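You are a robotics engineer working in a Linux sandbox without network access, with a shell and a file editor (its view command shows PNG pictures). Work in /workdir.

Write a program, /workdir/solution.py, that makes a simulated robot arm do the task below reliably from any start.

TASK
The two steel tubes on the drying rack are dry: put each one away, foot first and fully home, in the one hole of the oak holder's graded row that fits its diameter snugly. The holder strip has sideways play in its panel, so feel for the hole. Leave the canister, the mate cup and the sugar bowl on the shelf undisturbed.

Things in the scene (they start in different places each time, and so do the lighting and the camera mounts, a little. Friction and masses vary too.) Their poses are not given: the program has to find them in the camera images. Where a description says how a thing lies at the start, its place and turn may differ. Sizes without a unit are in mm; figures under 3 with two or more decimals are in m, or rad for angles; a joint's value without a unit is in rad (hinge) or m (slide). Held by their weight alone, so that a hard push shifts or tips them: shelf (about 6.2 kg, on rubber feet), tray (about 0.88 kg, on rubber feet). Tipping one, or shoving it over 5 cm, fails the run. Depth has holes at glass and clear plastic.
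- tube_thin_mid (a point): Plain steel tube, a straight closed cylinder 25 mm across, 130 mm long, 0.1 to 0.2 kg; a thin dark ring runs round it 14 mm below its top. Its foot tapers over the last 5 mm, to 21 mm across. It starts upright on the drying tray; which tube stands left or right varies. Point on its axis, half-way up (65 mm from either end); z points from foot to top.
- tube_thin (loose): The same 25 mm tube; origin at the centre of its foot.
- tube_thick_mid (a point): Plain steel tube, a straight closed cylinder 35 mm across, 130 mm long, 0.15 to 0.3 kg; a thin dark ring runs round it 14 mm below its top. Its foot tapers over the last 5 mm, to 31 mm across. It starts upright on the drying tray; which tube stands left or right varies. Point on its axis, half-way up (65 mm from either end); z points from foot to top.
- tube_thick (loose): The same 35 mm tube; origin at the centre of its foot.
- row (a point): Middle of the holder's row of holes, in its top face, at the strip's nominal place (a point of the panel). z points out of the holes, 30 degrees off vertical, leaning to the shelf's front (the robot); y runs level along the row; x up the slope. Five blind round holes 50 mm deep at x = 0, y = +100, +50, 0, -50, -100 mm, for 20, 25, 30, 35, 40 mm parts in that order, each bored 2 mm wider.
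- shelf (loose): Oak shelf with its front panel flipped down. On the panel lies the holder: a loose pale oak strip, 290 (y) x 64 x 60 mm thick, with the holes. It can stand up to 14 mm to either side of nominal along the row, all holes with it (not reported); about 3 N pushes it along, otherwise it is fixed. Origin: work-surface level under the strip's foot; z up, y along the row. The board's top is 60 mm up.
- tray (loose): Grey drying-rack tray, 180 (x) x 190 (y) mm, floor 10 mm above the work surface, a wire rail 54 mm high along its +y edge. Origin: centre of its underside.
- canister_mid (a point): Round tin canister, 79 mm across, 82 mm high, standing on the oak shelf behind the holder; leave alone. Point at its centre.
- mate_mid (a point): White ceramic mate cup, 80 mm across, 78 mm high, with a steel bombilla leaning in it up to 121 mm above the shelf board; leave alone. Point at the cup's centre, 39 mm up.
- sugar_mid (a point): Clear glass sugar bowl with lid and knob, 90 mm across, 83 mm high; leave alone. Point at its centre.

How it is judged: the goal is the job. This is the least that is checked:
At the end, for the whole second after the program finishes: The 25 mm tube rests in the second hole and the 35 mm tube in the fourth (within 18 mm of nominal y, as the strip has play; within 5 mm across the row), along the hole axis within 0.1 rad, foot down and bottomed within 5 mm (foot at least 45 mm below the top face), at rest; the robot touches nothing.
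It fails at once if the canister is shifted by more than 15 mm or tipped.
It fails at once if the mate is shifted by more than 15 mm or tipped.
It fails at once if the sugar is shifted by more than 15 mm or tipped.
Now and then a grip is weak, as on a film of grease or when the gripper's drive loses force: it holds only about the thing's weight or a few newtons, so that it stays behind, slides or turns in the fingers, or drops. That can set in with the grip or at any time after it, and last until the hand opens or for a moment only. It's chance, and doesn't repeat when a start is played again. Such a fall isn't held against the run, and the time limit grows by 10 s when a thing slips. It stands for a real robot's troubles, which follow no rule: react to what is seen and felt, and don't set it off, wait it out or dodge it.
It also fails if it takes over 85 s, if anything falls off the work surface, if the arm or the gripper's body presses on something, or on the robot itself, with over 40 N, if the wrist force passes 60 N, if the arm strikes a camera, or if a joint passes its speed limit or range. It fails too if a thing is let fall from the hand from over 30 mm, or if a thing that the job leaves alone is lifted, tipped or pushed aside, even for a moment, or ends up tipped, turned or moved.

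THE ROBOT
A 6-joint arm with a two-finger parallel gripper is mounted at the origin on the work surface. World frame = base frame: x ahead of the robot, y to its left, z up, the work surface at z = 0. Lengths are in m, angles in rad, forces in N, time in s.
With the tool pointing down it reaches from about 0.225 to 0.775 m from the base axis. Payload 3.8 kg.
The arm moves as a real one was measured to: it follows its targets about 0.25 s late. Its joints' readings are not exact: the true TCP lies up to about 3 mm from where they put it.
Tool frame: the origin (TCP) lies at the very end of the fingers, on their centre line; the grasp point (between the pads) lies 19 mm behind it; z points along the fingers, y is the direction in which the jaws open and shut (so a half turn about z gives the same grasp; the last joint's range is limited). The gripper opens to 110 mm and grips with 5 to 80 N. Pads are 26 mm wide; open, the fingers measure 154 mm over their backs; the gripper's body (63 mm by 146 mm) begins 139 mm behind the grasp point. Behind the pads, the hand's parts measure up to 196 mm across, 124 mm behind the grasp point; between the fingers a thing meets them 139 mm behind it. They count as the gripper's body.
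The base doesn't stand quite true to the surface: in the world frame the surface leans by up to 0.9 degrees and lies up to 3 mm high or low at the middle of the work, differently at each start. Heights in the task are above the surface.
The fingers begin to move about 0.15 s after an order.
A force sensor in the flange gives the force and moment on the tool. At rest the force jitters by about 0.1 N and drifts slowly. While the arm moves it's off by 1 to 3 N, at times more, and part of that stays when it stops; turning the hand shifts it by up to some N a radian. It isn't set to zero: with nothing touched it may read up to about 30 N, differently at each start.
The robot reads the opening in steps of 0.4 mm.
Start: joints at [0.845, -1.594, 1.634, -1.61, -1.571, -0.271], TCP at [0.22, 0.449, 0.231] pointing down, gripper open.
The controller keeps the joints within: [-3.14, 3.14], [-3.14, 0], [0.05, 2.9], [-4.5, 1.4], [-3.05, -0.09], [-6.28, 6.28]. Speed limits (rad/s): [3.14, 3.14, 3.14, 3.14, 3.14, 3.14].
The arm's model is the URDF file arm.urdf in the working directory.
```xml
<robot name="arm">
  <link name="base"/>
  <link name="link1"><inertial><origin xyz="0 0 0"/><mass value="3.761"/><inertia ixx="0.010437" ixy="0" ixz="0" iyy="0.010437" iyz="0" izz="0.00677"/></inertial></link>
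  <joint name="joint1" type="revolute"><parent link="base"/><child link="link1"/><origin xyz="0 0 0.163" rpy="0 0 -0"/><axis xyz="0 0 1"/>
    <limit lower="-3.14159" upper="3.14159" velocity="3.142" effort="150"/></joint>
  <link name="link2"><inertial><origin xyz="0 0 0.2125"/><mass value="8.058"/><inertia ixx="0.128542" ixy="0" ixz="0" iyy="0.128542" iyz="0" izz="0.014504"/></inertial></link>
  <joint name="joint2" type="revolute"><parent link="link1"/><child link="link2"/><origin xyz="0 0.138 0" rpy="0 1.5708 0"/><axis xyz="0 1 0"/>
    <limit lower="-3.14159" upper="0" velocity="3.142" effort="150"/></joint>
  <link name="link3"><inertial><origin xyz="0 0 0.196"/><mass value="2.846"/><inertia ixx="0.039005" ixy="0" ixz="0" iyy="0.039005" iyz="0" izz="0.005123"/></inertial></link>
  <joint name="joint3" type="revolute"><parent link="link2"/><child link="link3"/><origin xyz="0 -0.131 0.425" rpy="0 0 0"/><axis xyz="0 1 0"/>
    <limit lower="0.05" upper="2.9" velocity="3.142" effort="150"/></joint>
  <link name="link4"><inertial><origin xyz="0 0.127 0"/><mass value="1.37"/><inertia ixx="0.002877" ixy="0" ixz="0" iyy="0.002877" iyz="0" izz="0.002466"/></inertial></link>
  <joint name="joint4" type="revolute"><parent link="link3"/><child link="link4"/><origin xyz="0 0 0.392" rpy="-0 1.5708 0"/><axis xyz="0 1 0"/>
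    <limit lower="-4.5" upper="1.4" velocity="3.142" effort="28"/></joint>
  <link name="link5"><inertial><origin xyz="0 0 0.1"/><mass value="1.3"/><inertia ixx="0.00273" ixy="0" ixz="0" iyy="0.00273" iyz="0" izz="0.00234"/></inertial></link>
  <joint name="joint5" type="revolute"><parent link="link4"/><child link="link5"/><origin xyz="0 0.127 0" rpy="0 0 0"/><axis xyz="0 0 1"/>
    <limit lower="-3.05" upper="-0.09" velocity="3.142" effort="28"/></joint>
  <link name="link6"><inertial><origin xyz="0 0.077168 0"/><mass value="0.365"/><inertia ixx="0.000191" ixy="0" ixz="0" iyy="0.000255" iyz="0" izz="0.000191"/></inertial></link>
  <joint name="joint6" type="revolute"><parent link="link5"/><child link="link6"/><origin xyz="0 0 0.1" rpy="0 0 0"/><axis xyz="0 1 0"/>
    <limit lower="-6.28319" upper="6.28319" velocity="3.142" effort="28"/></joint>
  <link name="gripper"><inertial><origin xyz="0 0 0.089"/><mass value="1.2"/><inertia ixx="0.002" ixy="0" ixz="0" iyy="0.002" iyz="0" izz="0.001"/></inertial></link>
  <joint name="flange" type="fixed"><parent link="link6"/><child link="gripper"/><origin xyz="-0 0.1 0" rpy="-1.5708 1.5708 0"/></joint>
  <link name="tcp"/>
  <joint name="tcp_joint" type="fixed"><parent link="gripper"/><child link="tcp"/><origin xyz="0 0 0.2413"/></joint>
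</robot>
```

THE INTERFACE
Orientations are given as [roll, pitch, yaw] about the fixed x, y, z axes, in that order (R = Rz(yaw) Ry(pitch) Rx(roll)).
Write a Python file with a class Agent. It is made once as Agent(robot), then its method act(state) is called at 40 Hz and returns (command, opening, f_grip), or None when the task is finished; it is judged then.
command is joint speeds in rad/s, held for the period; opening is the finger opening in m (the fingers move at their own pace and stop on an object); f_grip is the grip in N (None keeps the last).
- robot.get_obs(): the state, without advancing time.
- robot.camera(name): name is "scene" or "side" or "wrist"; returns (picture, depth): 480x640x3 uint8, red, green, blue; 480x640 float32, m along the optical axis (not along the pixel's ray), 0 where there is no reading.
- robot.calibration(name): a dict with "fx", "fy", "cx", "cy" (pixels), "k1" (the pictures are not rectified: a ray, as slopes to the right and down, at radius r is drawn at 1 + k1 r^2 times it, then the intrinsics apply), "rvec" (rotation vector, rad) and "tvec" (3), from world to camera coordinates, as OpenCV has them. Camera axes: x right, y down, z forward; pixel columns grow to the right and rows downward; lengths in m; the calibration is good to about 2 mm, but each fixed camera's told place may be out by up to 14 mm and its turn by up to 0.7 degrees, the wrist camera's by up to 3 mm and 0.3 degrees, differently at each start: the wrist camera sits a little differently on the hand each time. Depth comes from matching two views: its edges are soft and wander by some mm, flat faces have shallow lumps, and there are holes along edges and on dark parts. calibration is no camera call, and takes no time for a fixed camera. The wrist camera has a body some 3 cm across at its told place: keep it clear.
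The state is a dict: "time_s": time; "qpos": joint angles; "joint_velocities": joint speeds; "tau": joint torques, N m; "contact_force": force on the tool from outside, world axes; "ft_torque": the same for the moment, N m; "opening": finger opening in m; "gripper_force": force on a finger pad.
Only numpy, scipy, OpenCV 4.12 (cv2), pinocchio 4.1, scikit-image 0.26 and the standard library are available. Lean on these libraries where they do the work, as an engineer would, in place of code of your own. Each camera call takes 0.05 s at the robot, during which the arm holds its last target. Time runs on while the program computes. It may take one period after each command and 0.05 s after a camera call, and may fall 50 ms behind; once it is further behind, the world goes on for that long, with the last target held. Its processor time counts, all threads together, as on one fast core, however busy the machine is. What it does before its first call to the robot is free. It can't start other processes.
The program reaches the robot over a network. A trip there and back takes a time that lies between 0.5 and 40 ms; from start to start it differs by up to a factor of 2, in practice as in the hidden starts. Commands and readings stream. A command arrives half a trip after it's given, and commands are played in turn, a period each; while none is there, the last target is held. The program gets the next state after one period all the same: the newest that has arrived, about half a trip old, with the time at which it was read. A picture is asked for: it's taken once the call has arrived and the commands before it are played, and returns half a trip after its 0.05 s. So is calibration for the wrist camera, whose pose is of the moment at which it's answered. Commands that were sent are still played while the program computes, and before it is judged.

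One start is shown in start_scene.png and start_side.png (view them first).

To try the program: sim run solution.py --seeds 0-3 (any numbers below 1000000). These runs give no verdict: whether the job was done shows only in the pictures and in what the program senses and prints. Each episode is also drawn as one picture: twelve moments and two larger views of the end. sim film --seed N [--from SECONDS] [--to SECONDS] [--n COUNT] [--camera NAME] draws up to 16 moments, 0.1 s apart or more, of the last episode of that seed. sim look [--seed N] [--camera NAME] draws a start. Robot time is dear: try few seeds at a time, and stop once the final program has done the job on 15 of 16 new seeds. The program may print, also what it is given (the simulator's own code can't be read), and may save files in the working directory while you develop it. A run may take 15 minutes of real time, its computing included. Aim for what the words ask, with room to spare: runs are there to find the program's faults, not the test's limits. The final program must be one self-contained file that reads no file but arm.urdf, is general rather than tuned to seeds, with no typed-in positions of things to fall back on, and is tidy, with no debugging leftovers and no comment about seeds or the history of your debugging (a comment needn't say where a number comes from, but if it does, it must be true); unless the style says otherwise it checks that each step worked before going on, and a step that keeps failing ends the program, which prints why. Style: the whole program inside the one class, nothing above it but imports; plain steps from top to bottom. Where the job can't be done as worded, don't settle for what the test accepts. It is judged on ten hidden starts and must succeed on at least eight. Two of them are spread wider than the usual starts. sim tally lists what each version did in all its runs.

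View /workdir/start_scene.png

View /workdir/start_side.png

```bash
cd /workdir; ls -la; sim --help; sim run --help; sim look --help; sim film --help; nproc; python3 -c "import matplotlib; print('mpl')"
```

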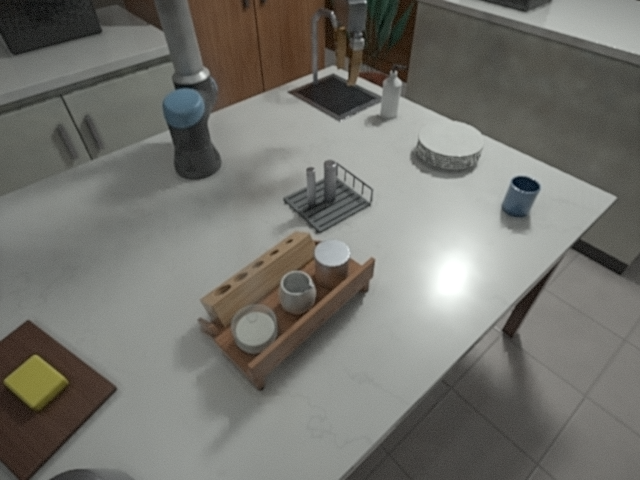

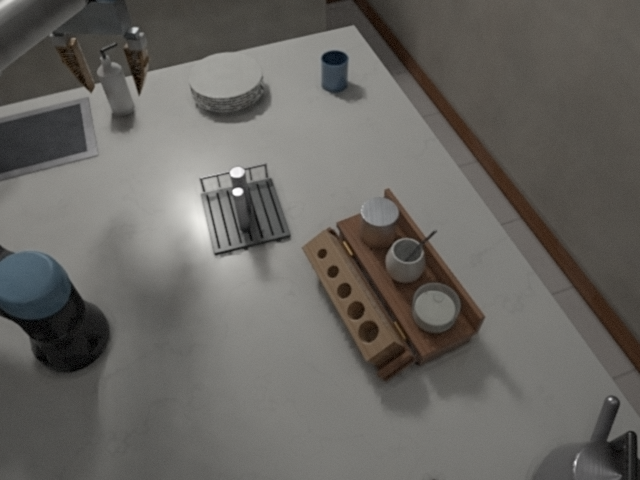

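```text
total 788
drwxr-xr-x  3 agent agent   4096 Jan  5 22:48 .
drwxr-xr-x 23 root  root    4096 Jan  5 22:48 ..
-rw-r--r--  1 agent agent   2853 Jan  1  1970 arm.urdf
drwxr-xr-x  2 agent agent   4096 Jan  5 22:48 pics
-rw-r--r--  1 agent agent 413853 Jan  1  1970 start_scene.png
-rw-r--r--  1 agent agent 371631 Jan  1  1970 start_side.png
usage: sim [-h] {run,look,film,tally} ...

positional arguments:
  {run,look,film,tally}

options:
  -h, --help            show this help message and exit
usage: sim run [-h] [--seeds SEEDS] [--film] program

positional arguments:
  program

options:
  -h, --help     show this help message and exit
  --seeds SEEDS
  --film
usage: sim look [-h] [--seed SEED] [--camera CAMERA]

options:
  -h, --help       show this help message and exit
  --seed SEED
  --camera CAMERA
usage: sim film [-h] [--seed SEED] [--from START] [--to STOP] [--n N]
                [--camera CAMERA]

options:
  -h, --help       show this help message and exit
  --seed SEED
  --from START
  --to STOP
  --n N
  --camera CAMERA
4
Traceback (most recent call last):
  File "<string>", line 1, in <module>
    import matplotlib; print('mpl')
    ^^^^^^^^^^^^^^^^^
ModuleNotFoundError: No module named 'matplotlib'
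```

```bash
cd /workdir; sim tally; for s in 1 2 3 4 5 6; do sim look --seed $s --camera side; done; sim look --seed 1 --camera wrist; ls pics
```

```text
no runs yet
picture: /workdir/pics/look_1.png
picture: /workdir/pics/look_2.png
picture: /workdir/pics/look_3.png
picture: /workdir/pics/look_4.png
picture: /workdir/pics/look_5.png
picture: /workdir/pics/look_6.png
picture: /workdir/pics/look_7.png
look_1.png
look_2.png
look_3.png
look_4.png
look_5.png
look_6.png
look_7.png
```

```bash
cd /workdir; python3 -c "
import cv2,numpy as np
I=[cv2.imread(f'pics/look_{i}.png') for i in range(1,8)]
print([i.shape for i in I])
I=[cv2.resize(i,(640,480)) for i in I]
cv2.imwrite('m.png',np.vstack([np.hstack(I[:3]),np.hstack(I[3:6])]))"
```

View /workdir/m.png

View /workdir/pics/look_7.png

```text
[(480, 640, 3), (480, 640, 3), (480, 640, 3), (480, 640, 3), (480, 640, 3), (480, 640, 3), (480, 640, 3)]
```

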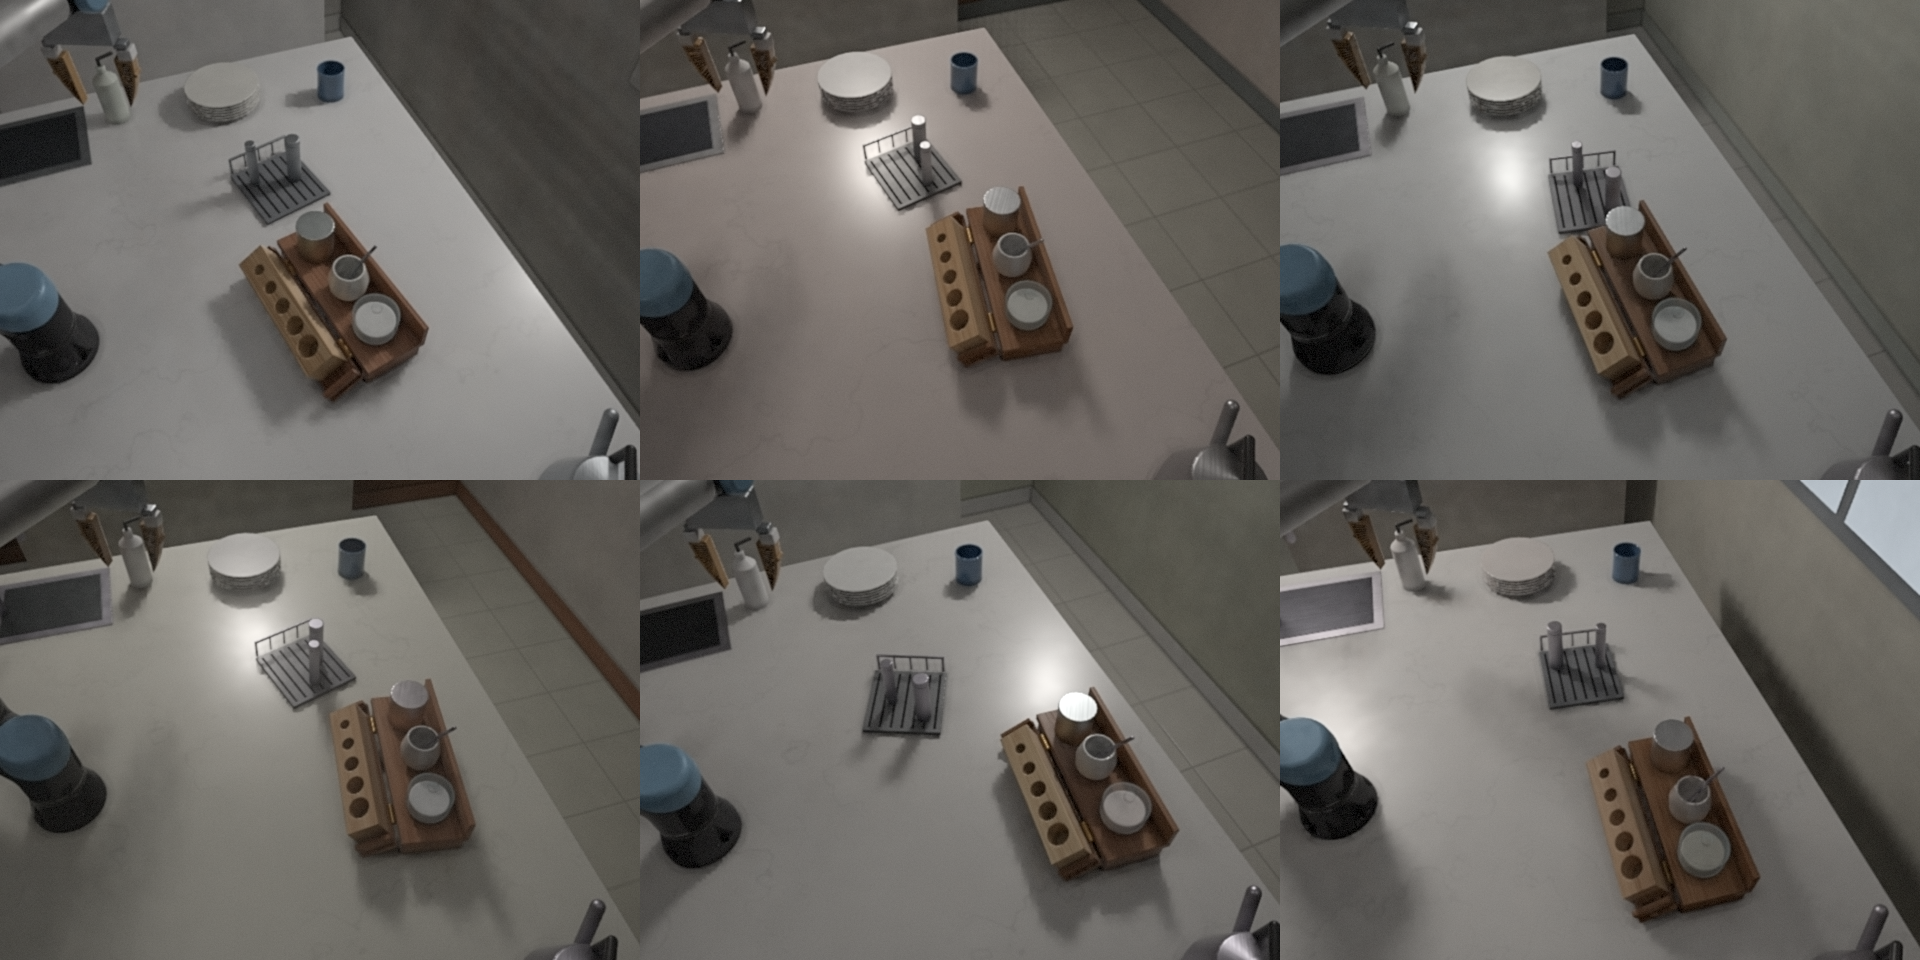

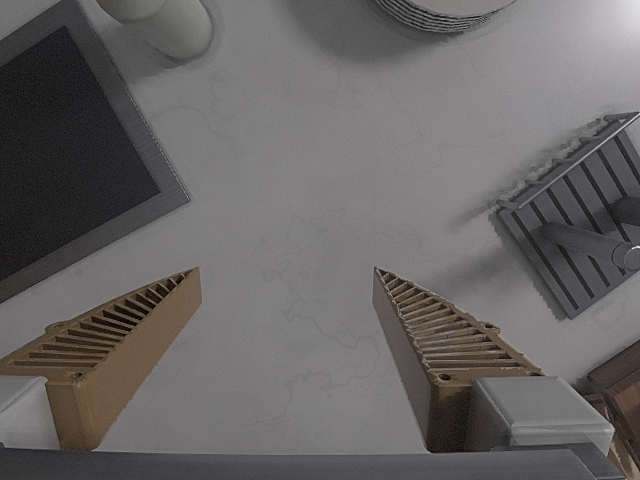

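```bash
cd /workdir; mkdir -p d; cat > probe.py <<'E'
import numpy as np, pickle, glob, time
class Agent:
    def __init__(s, robot):
        s.r=robot
    def act(s, st):
        D={'st':st}
        for n in ('scene','side','wrist'):
            D[n]=(*s.r.camera(n), s.r.calibration(n))
        k=int(time.time()*1000)
        pickle.dump(D,open(f'd/start_{k}.pkl','wb'))
        print(k, st, [D[n][2] for n in ('scene','side','wrist')])
        return None
E
time sim run probe.py --seeds 0-5; ls d
```

```text
seed 0: ran (1.46 s)
  peaks (forces smoothed over 0.04 s; joint_speed as a share of its limit): {'wrist_N': 0.02, 'joint_speed': 0.0}
  printed:
    1799215112200 {'time_s': 0.0, 'qpos': array([ 0.844704, -1.594296,  1.6338  , -1.610304, -1.5708  , -0.271308]), 'joint_velocities': array([ 0.00100334, -0.0005188 , -0.00230945, -0.00049889, -0.00177899,
           -0.00027914]), 'tau': array([-3.66022087e-02, -2.34739200e+01, -2.45489186e+01, -2.80449538e+00,
           -2.08425747e-02,  2.17530089e-03]), 'contact_force': array([  9.11067837,  17.67567077, -29.61726965]), 'ft_torque': array([ 0.79733291, -0.10026543,  0.18683587]), 'gripper_force': 0.0, 'opening': 0.110366} [{'fx': 414.74341977074437, 'fy': 414.74341977074437, 'cx': 318.57355938756774, 'cy': 233.76018665400167, 'k1': -0.0034863228014024865, 'rvec': array([ 2.20013705,  1.00700679, -0.38888149]), 'tvec': array([-0.37134874, -0.22983583,  1.37217569])}, {'fx': 547.3260190427325, 'fy': 547.3260190427325, 'cx': 317.73971179169007, 'cy': 238.51292650152797, 'k1': -0.03259345401581229, 'rvec': array([ 2.42149572, -0.39421315,  0.13541902]), 'tvec': array([-0.52670105,  0.19401149,  1.08948394])}, {'fx': 367.03008092003694, 'fy': 367.03008092003694, 'cx': 315.70735844270934, 'cy': 243.84712659346326, 'k1': -0.04684117981935124, 'rvec': array([-2.82292807,  0.65197318,  0.08032318]), 'tvec': array([-0.01814177,  0.4521603 ,  0.5805867 ])}]
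seed 1: ran (1.46 s)
  peaks (forces smoothed over 0.04 s; joint_speed as a share of its limit): {'wrist_N': 0.03, 'joint_speed': 0.0}
  printed:
    1799215111367 {'time_s': 0.0, 'qpos': array([ 0.844704, -1.594296,  1.6338  , -1.610304, -1.5708  , -0.271296]), 'joint_velocities': array([-2.62938896e-04,  1.29001651e-05, -1.42056964e-03,  5.36720080e-06,
            2.24997012e-03,  2.45544258e-03]), 'tau': array([-3.53925649e-01, -2.28391929e+01, -2.45969318e+01, -2.84286370e+00,
           -2.27370160e-02,  5.01317401e-03]), 'contact_force': array([  2.67777077, -16.73312782,  -7.63404041]), 'ft_torque': array([ 0.02043093, -0.09200021,  0.2286027 ]), 'gripper_force': 0.0, 'opening': 0.110366} [{'fx': 414.74341977074437, 'fy': 414.74341977074437, 'cx': 318.57355938756774, 'cy': 233.76018665400167, 'k1': -0.0034863228014024865, 'rvec': array([ 2.17963676,  0.96627421, -0.4033988 ]), 'tvec': array([-0.38959301, -0.22261413,  1.35417315])}, {'fx': 547.3260190427325, 'fy': 547.3260190427325, 'cx': 317.73971179169007, 'cy': 238.51292650152797, 'k1': -0.03259345401581229, 'rvec': array([ 2.4377737 , -0.4463418 ,  0.11099733]), 'tvec': array([-0.51973151,  0.21923554,  1.09700117])}, {'fx': 367.03008092003694, 'fy': 367.03008092003694, 'cx': 315.70735844270934, 'cy': 243.84712659346326, 'k1': -0.04684117981935124, 'rvec': array([-2.82292802,  0.65197334,  0.0803233 ]), 'tvec': array([-0.01813754,  0.45216103,  0.58058562])}]
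seed 2: ran (1.46 s)
  peaks (forces smoothed over 0.04 s; joint_speed as a share of its limit): {'wrist_N': 0.03, 'joint_speed': 0.0}
  printed:
    1799215111341 {'time_s': 0.0, 'qpos': array([ 0.844704, -1.594296,  1.6338  , -1.610304, -1.5708  , -0.271296]), 'joint_velocities': array([-0.00102885, -0.00079215,  0.0011312 ,  0.00085408,  0.00148368,
           -0.00181332]), 'tau': array([ 4.23236064e-02, -2.36342410e+01, -2.45367716e+01, -2.79529051e+00,
           -1.81623035e-02, -3.88027555e-03]), 'contact_force': array([ -0.67970719,  -6.47305532, -25.38544249]), 'ft_torque': array([-0.15577328, -0.33257474,  0.09091869]), 'gripper_force': 0.0, 'opening': 0.110366} [{'fx': 414.74341977074437, 'fy': 414.74341977074437, 'cx': 318.57355938756774, 'cy': 233.76018665400167, 'k1': -0.0034863228014024865, 'rvec': array([ 2.20313401,  1.01596164, -0.40502378]), 'tvec': array([-0.36839842, -0.25344654,  1.36151943])}, {'fx': 547.3260190427325, 'fy': 547.3260190427325, 'cx': 317.73971179169007, 'cy': 238.51292650152797, 'k1': -0.03259345401581229, 'rvec': array([ 2.44291113, -0.42411613,  0.16246692]), 'tvec': array([-0.54565669,  0.20827241,  1.09363372])}, {'fx': 367.03008092003694, 'fy': 367.03008092003694, 'cx': 315.70735844270934, 'cy': 243.84712659346326, 'k1': -0.04684117981935124, 'rvec': array([-2.82292781,  0.65197327,  0.08032312]), 'tvec': array([-0.01813436,  0.45216049,  0.58058482])}]
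seed 3: ran (1.46 s)
  peaks (forces smoothed over 0.04 s; joint_speed as a share of its limit): {'wrist_N': 0.04, 'joint_speed': 0.0}
  printed:
    1799215111344 {'time_s': 0.0, 'qpos': array([ 0.844704, -1.594296,  1.6338  , -1.610304, -1.5708  , -0.271296]), 'joint_velocities': array([-1.07142146e-03,  1.19733150e-03, -4.03938938e-05,  9.86258977e-04,
           -3.79502618e-04, -1.23879435e-03]), 'tau': array([ 4.00481166e-01, -2.37945954e+01, -2.45238248e+01, -2.77998213e+00,
            1.88161515e-02, -7.95414290e-04]), 'contact_force': array([ 8.30725944, -0.0946665 ,  0.65613123]), 'ft_torque': array([-0.0159185 , -0.101155  ,  0.06213044]), 'gripper_force': 0.0, 'opening': 0.110366} [{'fx': 414.74341977074437, 'fy': 414.74341977074437, 'cx': 318.57355938756774, 'cy': 233.76018665400167, 'k1': -0.0034863228014024865, 'rvec': array([ 2.21367866,  1.02423672, -0.3871069 ]), 'tvec': array([-0.36538255, -0.26994122,  1.36105728])}, {'fx': 547.3260190427325, 'fy': 547.3260190427325, 'cx': 317.73971179169007, 'cy': 238.51292650152797, 'k1': -0.03259345401581229, 'rvec': array([ 2.43811678, -0.41246854,  0.17883584]), 'tvec': array([-0.52221355,  0.19252364,  1.05836002])}, {'fx': 367.03008092003694, 'fy': 367.03008092003694, 'cx': 315.70735844270934, 'cy': 243.84712659346326, 'k1': -0.04684117981935124, 'rvec': array([-2.8229279 ,  0.65197339,  0.08032316]), 'tvec': array([-0.01813967,  0.45216142,  0.58058617])}]
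seed 4: ran (1.46 s)
  peaks (forces smoothed over 0.04 s; joint_speed as a share of its limit): {'wrist_N': 0.02, 'joint_speed': 0.0}
  printed:
    1799215113506 {'time_s': 0.0, 'qpos': array([ 0.844704, -1.594296,  1.6338  , -1.610304, -1.5708  , -0.271296]), 'joint_velocities': array([ 8.82032136e-06,  1.55819974e-04,  1.37669407e-04, -1.70112109e-03,
           -5.71742365e-04,  1.31433474e-03]), 'tau': array([-2.48354646e-01, -2.28944210e+01, -2.45976365e+01, -2.83912284e+00,
           -2.26074225e-02, -2.96492871e-03]), 'contact_force': array([-20.60541982,  -1.66766495,  -6.26486463]), 'ft_torque': array([-0.12013836,  0.61247125,  0.2535448 ]), 'gripper_force': 0.0, 'opening': 0.110366} [{'fx': 414.74341977074437, 'fy': 414.74341977074437, 'cx': 318.57355938756774, 'cy': 233.76018665400167, 'k1': -0.0034863228014024865, 'rvec': array([ 2.18129604,  1.00860851, -0.44079622]), 'tvec': array([-0.36385319, -0.19996782,  1.37870849])}, {'fx': 547.3260190427325, 'fy': 547.3260190427325, 'cx': 317.73971179169007, 'cy': 238.51292650152797, 'k1': -0.03259345401581229, 'rvec': array([ 2.45475378, -0.334789  ,  0.0980082 ]), 'tvec': array([-0.51227727,  0.17088464,  1.14567351])}, {'fx': 367.03008092003694, 'fy': 367.03008092003694, 'cx': 315.70735844270934, 'cy': 243.84712659346326, 'k1': -0.04684117981935124, 'rvec': array([-2.822928  ,  0.65197343,  0.08032314]), 'tvec': array([-0.01813679,  0.45216086,  0.58058545])}]
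seed 5: ran (1.46 s)
  peaks (forces smoothed over 0.04 s; joint_speed as a share of its limit): {'wrist_N': 0.02, 'joint_speed': 0.0}
  printed:
    1799215113428 {'time_s': 0.0, 'qpos': array([ 0.844704, -1.594296,  1.6338  , -1.610304, -1.5708  , -0.271296]), 'joint_velocities': array([ 3.13407003e-04,  2.14401360e-03, -1.30807443e-03, -1.13012602e-03,
            4.94422251e-05,  6.09626342e-05]), 'tau': array([-5.08086688e-02, -2.36428860e+01, -2.45435696e+01, -2.79114921e+00,
           -3.44210921e-02,  2.50886113e-03]), 'contact_force': array([  4.11338637, -20.81508865,  -4.04517695]), 'ft_torque': array([-1.31705197, -0.09495762, -0.86438034]), 'gripper_force': 0.0, 'opening': 0.110366} [{'fx': 414.74341977074437, 'fy': 414.74341977074437, 'cx': 318.57355938756774, 'cy': 233.76018665400167, 'k1': -0.0034863228014024865, 'rvec': array([ 2.18844321,  1.00707745, -0.38238282]), 'tvec': array([-0.37674039, -0.2469948 ,  1.36523011])}, {'fx': 547.3260190427325, 'fy': 547.3260190427325, 'cx': 317.73971179169007, 'cy': 238.51292650152797, 'k1': -0.03259345401581229, 'rvec': array([ 2.40441783, -0.44384274,  0.13284294]), 'tvec': array([-0.5079729 ,  0.2327131 ,  1.09800985])}, {'fx': 367.03008092003694, 'fy': 367.03008092003694, 'cx': 315.70735844270934, 'cy': 243.84712659346326, 'k1': -0.04684117981935124, 'rvec': array([-2.82292802,  0.65197374,  0.08032295]), 'tvec': array([-0.01813703,  0.45216042,  0.58058559])}]
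6 run
start_1799215111341.pkl
start_1799215111344.pkl
start_1799215111367.pkl
start_1799215112200.pkl
start_1799215113428.pkl
start_1799215113506.pkl

real	0m5.005s
user	0m0.020s
sys	0m0.008s
```

```bash
cd /workdir; cat > u.py <<'E'
import numpy as np, cv2, pickle, glob, pinocchio as pin
np.set_printoptions(precision=4,suppress=True,linewidth=150)
M=pin.buildModelFromUrdf('arm.urdf');Dt=M.createData();F=M.getFrameId('tcp')
def fk(q):
    pin.framesForwardKinematics(M,Dt,np.array(q));return Dt.oMf[F].homogeneous.copy()
def pose(c):
    T=np.eye(4);T[:3,:3]=cv2.Rodrigues(c['rvec'])[0];T[:3,3]=c['tvec'];return np.linalg.inv(T)
def cloud(d,c):
    K=np.array([[c['fx'],0,c['cx']],[0,c['fy'],c['cy']],[0,0,1]])
    uv=np.mgrid[:480,:640][::-1].reshape(2,-1).T.astype(np.float32)
    r=cv2.undistortPoints(uv[:,None],K,np.array([c['k1'],0,0,0])).reshape(480,640,2)
    P=np.dstack([r,np.ones((480,640))])*d[...,None];T=pose(c)
    return P@T[:3,:3].T+T[:3,3]
def hmap(P,d,res=.002):
    p=P[d>0];i=((0.95-p[:,0])/res).astype(int);j=((0.55-p[:,1])/res).astype(int)
    H=np.zeros((int(.8/res),int(1.1/res)))-.02;ok=(i>=0)&(j>=0)&(i<H.shape[0])&(j<H.shape[1])&(p[:,2]<.2)
    np.maximum.at(H,(i[ok],j[ok]),p[ok,2]);return cv2.applyColorMap(np.clip((H+.02)/.2*255,0,255).astype(np.uint8),cv2.COLORMAP_TURBO)
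E
python3 -c "
from u import *
rows=[]
for f in sorted(glob.glob('d/start*'))[:3]:
    D=pickle.load(open(f,'rb'))
    T=fk(D['st']['qpos']);print(T);print(np.linalg.inv(T)@pose(D['wrist'][2]))
    print(pose(D['side'][2])[:3,3],pose(D['scene'][2])[:3,3])
    rows.append(np.hstack([hmap(cloud(*D[n][1:]),D[n][1]) for n in ('scene','side','wrist')]))
cv2.imwrite('m.png',np.vstack(rows))
d=D['wrist'][1];print(d[d>0].min())
cv2.imwrite('m2.png',np.hstack([cv2.applyColorMap(np.clip(D[n][1]*s,0,255).astype(np.uint8),cv2.COLORMAP_TURBO) for n,s in (('wrist',450),('side',170))]))
"
```

View /workdir/m.png

View /workdir/m2.png

```text
[[-0.4393 -0.8983 -0.      0.2196]
 [-0.8983  0.4393 -0.      0.4492]
 [ 0.      0.     -1.      0.2311]
 [ 0.      0.      0.      1.    ]]
[[-0.001   0.9691  0.2469 -0.0815]
 [-1.     -0.0007 -0.0012 -0.0171]
 [-0.001  -0.2469  0.9691 -0.2199]
 [ 0.      0.      0.      1.    ]]
[ 0.3273 -0.6665  0.9929] [ 1.0904 -0.4438  0.8171]
[[-0.4393 -0.8983 -0.      0.2196]
 [-0.8983  0.4393 -0.      0.4492]
 [ 0.      0.     -1.      0.2311]
 [ 0.      0.      0.      1.    ]]
[[-0.001   0.9691  0.2469 -0.0815]
 [-1.     -0.0007 -0.0012 -0.0171]
 [-0.001  -0.2469  0.9691 -0.2199]
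 [ 0.      0.      0.      1.    ]]
[ 0.2967 -0.6511  0.9581] [ 1.0821 -0.4524  0.8265]
[[-0.4393 -0.8983 -0.      0.2196]
 [-0.8983  0.4393 -0.      0.4492]
 [ 0.      0.     -1.      0.2311]
 [ 0.      0.      0.      1.    ]]
[[-0.001   0.9691  0.2469 -0.0815]
 [-1.     -0.0007 -0.0012 -0.0171]
 [-0.001  -0.2469  0.9691 -0.2199]
 [ 0.      0.      0.      1.    ]]
[ 0.3437 -0.6641  0.981 ] [ 1.092  -0.4663  0.7908]
0.063112125
```

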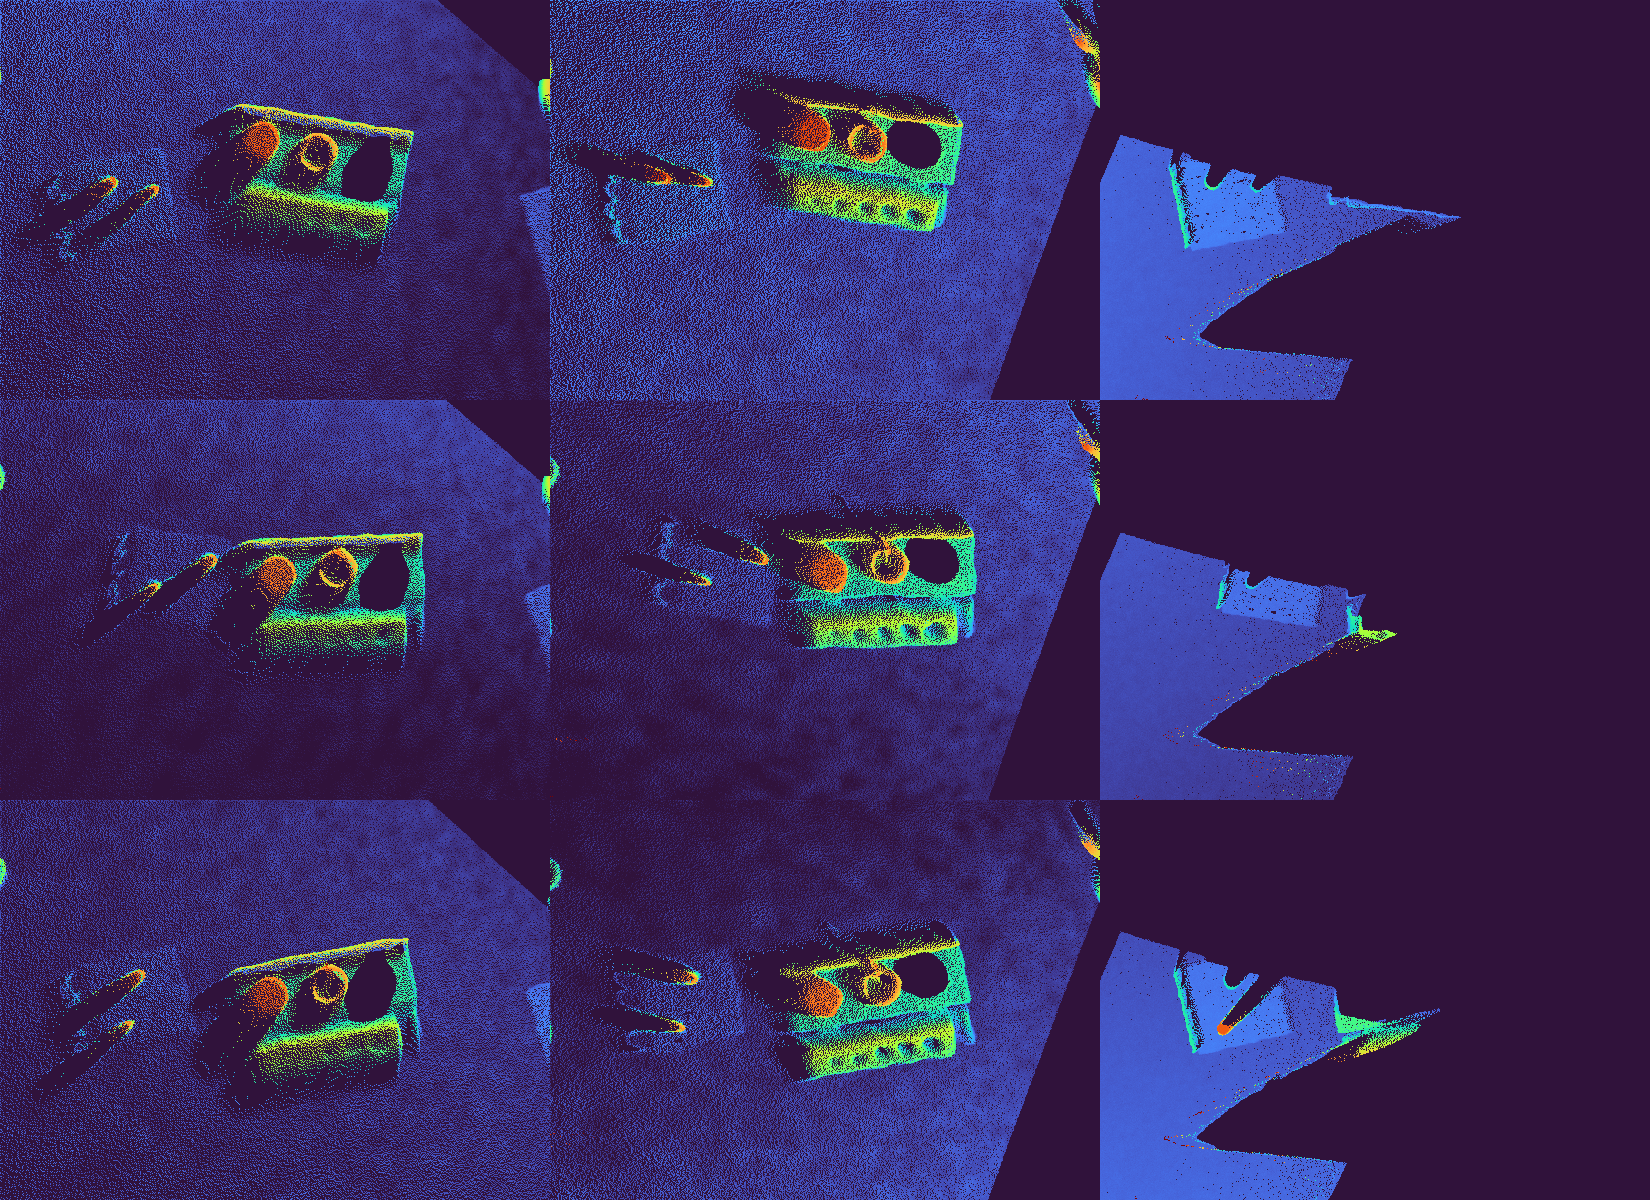

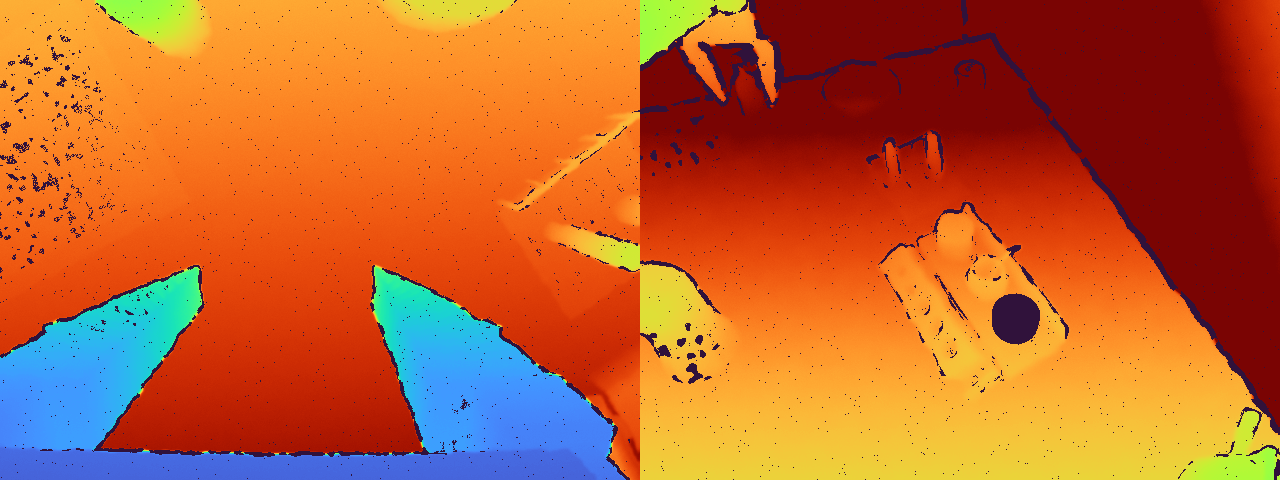

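```bash
cd /workdir; cat > t1.py <<'E'
from u import *
rows=[]
for f in sorted(glob.glob('d/start*')):
    D=pickle.load(open(f,'rb'))
    for n in ('wrist','scene','side'):
        im,d,c=D[n];P=cloud(d,c)
        r=np.hypot(P[...,0],P[...,1])
        p=P[(d>0)&(abs(P[...,2])<.04)&(r<.85)&(P[...,0]>.1)][::7]
        A=np.c_[p[:,:2],np.ones(len(p))];ok=np.ones(len(p),bool)
        for t in (.015,.008,.004,.004):
            w=np.linalg.lstsq(A[ok],p[ok,2],rcond=None)[0];ok=abs(A@w-p[:,2])<t
        print(n,w,w@[.5,0,1])
    h=P[...,2]-P[...,:2]@w[:2]-w[2]
    v=(d>0).astype(float);S=cv2.GaussianBlur(P*v[...,None],(0,0),1.5)/(cv2.GaussianBlur(v,(0,0),1.5)[...,None]+1e-9)
    N=np.cross(np.gradient(S,axis=0),np.gradient(S,axis=1));N/=np.linalg.norm(N,axis=2,keepdims=True)+1e-12
    m=(d>0)&(h>.05)&(h<.14)&(abs(np.arccos(N[...,2])-.52)<.22)&(N[...,0]<0)&(r<.85)
    print(np.percentile(h[m],[5,25,50,75,95]),np.median(P[m],0))
    im=im.copy();im[m]=(0,255,0);rows.append(im[...,::-1])
cv2.imwrite('m.png',np.vstack([np.hstack(rows[:3]),np.hstack(rows[3:])]))
E
python3 t1.py
```

View /workdir/m.png

```text
wrist [ 0.0037  0.0093 -0.0046] -0.0027259678857120945
scene [ 0.003   0.0225 -0.0058] -0.004325989896001718
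side [ 0.0121  0.0165 -0.005 ] 0.0010452294054393955
[0.0558 0.0604 0.0729 0.0888 0.1178] [ 0.5602 -0.0806  0.0739]
wrist [ 0.0112  0.0041 -0.0116] -0.005972449282462029
scene [ 0.0174  0.0009 -0.0214] -0.012749042767009215
side [ 0.0185 -0.0059 -0.0196] -0.01033451436779497
[0.0563 0.0603 0.0724 0.0871 0.1069] [ 0.5035 -0.0994  0.062 ]
wrist [-0.0149 -0.0019  0.007 ] -0.0004666023323383157
scene [-0.011   0.0054  0.0008] -0.00464372332518541
side [-0.0178 -0.0021  0.0006] -0.008272125789113212
[0.0567 0.0613 0.074  0.0884 0.1089] [ 0.4652 -0.0891  0.0672]
wrist [-0.0055  0.0092  0.0061] 0.003393204261427435
scene [-0.0088  0.0177  0.0281] 0.023731202026035753
side [-0.0091  0.0147  0.0052] 0.0006293061604813787
[0.056  0.0605 0.0737 0.0878 0.1086] [ 0.5723 -0.0678  0.0731]
wrist [-0.001   0.0125 -0.0051] -0.005618071917716343
scene [-0.0056  0.0084  0.008 ] 0.005207311908435545
side [0.0022 0.0205 0.0024] 0.003569318009335751
[0.0557 0.0617 0.0741 0.088  0.1187] [ 0.6517 -0.1614  0.0755]
wrist [-0.0112 -0.0037  0.0044] -0.001201752828517172
scene [-0.0157 -0.0014  0.0233] 0.015408148138689346
side [-0.0146  0.0038  0.0046] -0.002672010571751783
[0.0549 0.0604 0.0743 0.0878 0.1136] [ 0.5882 -0.1018  0.0703]
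```

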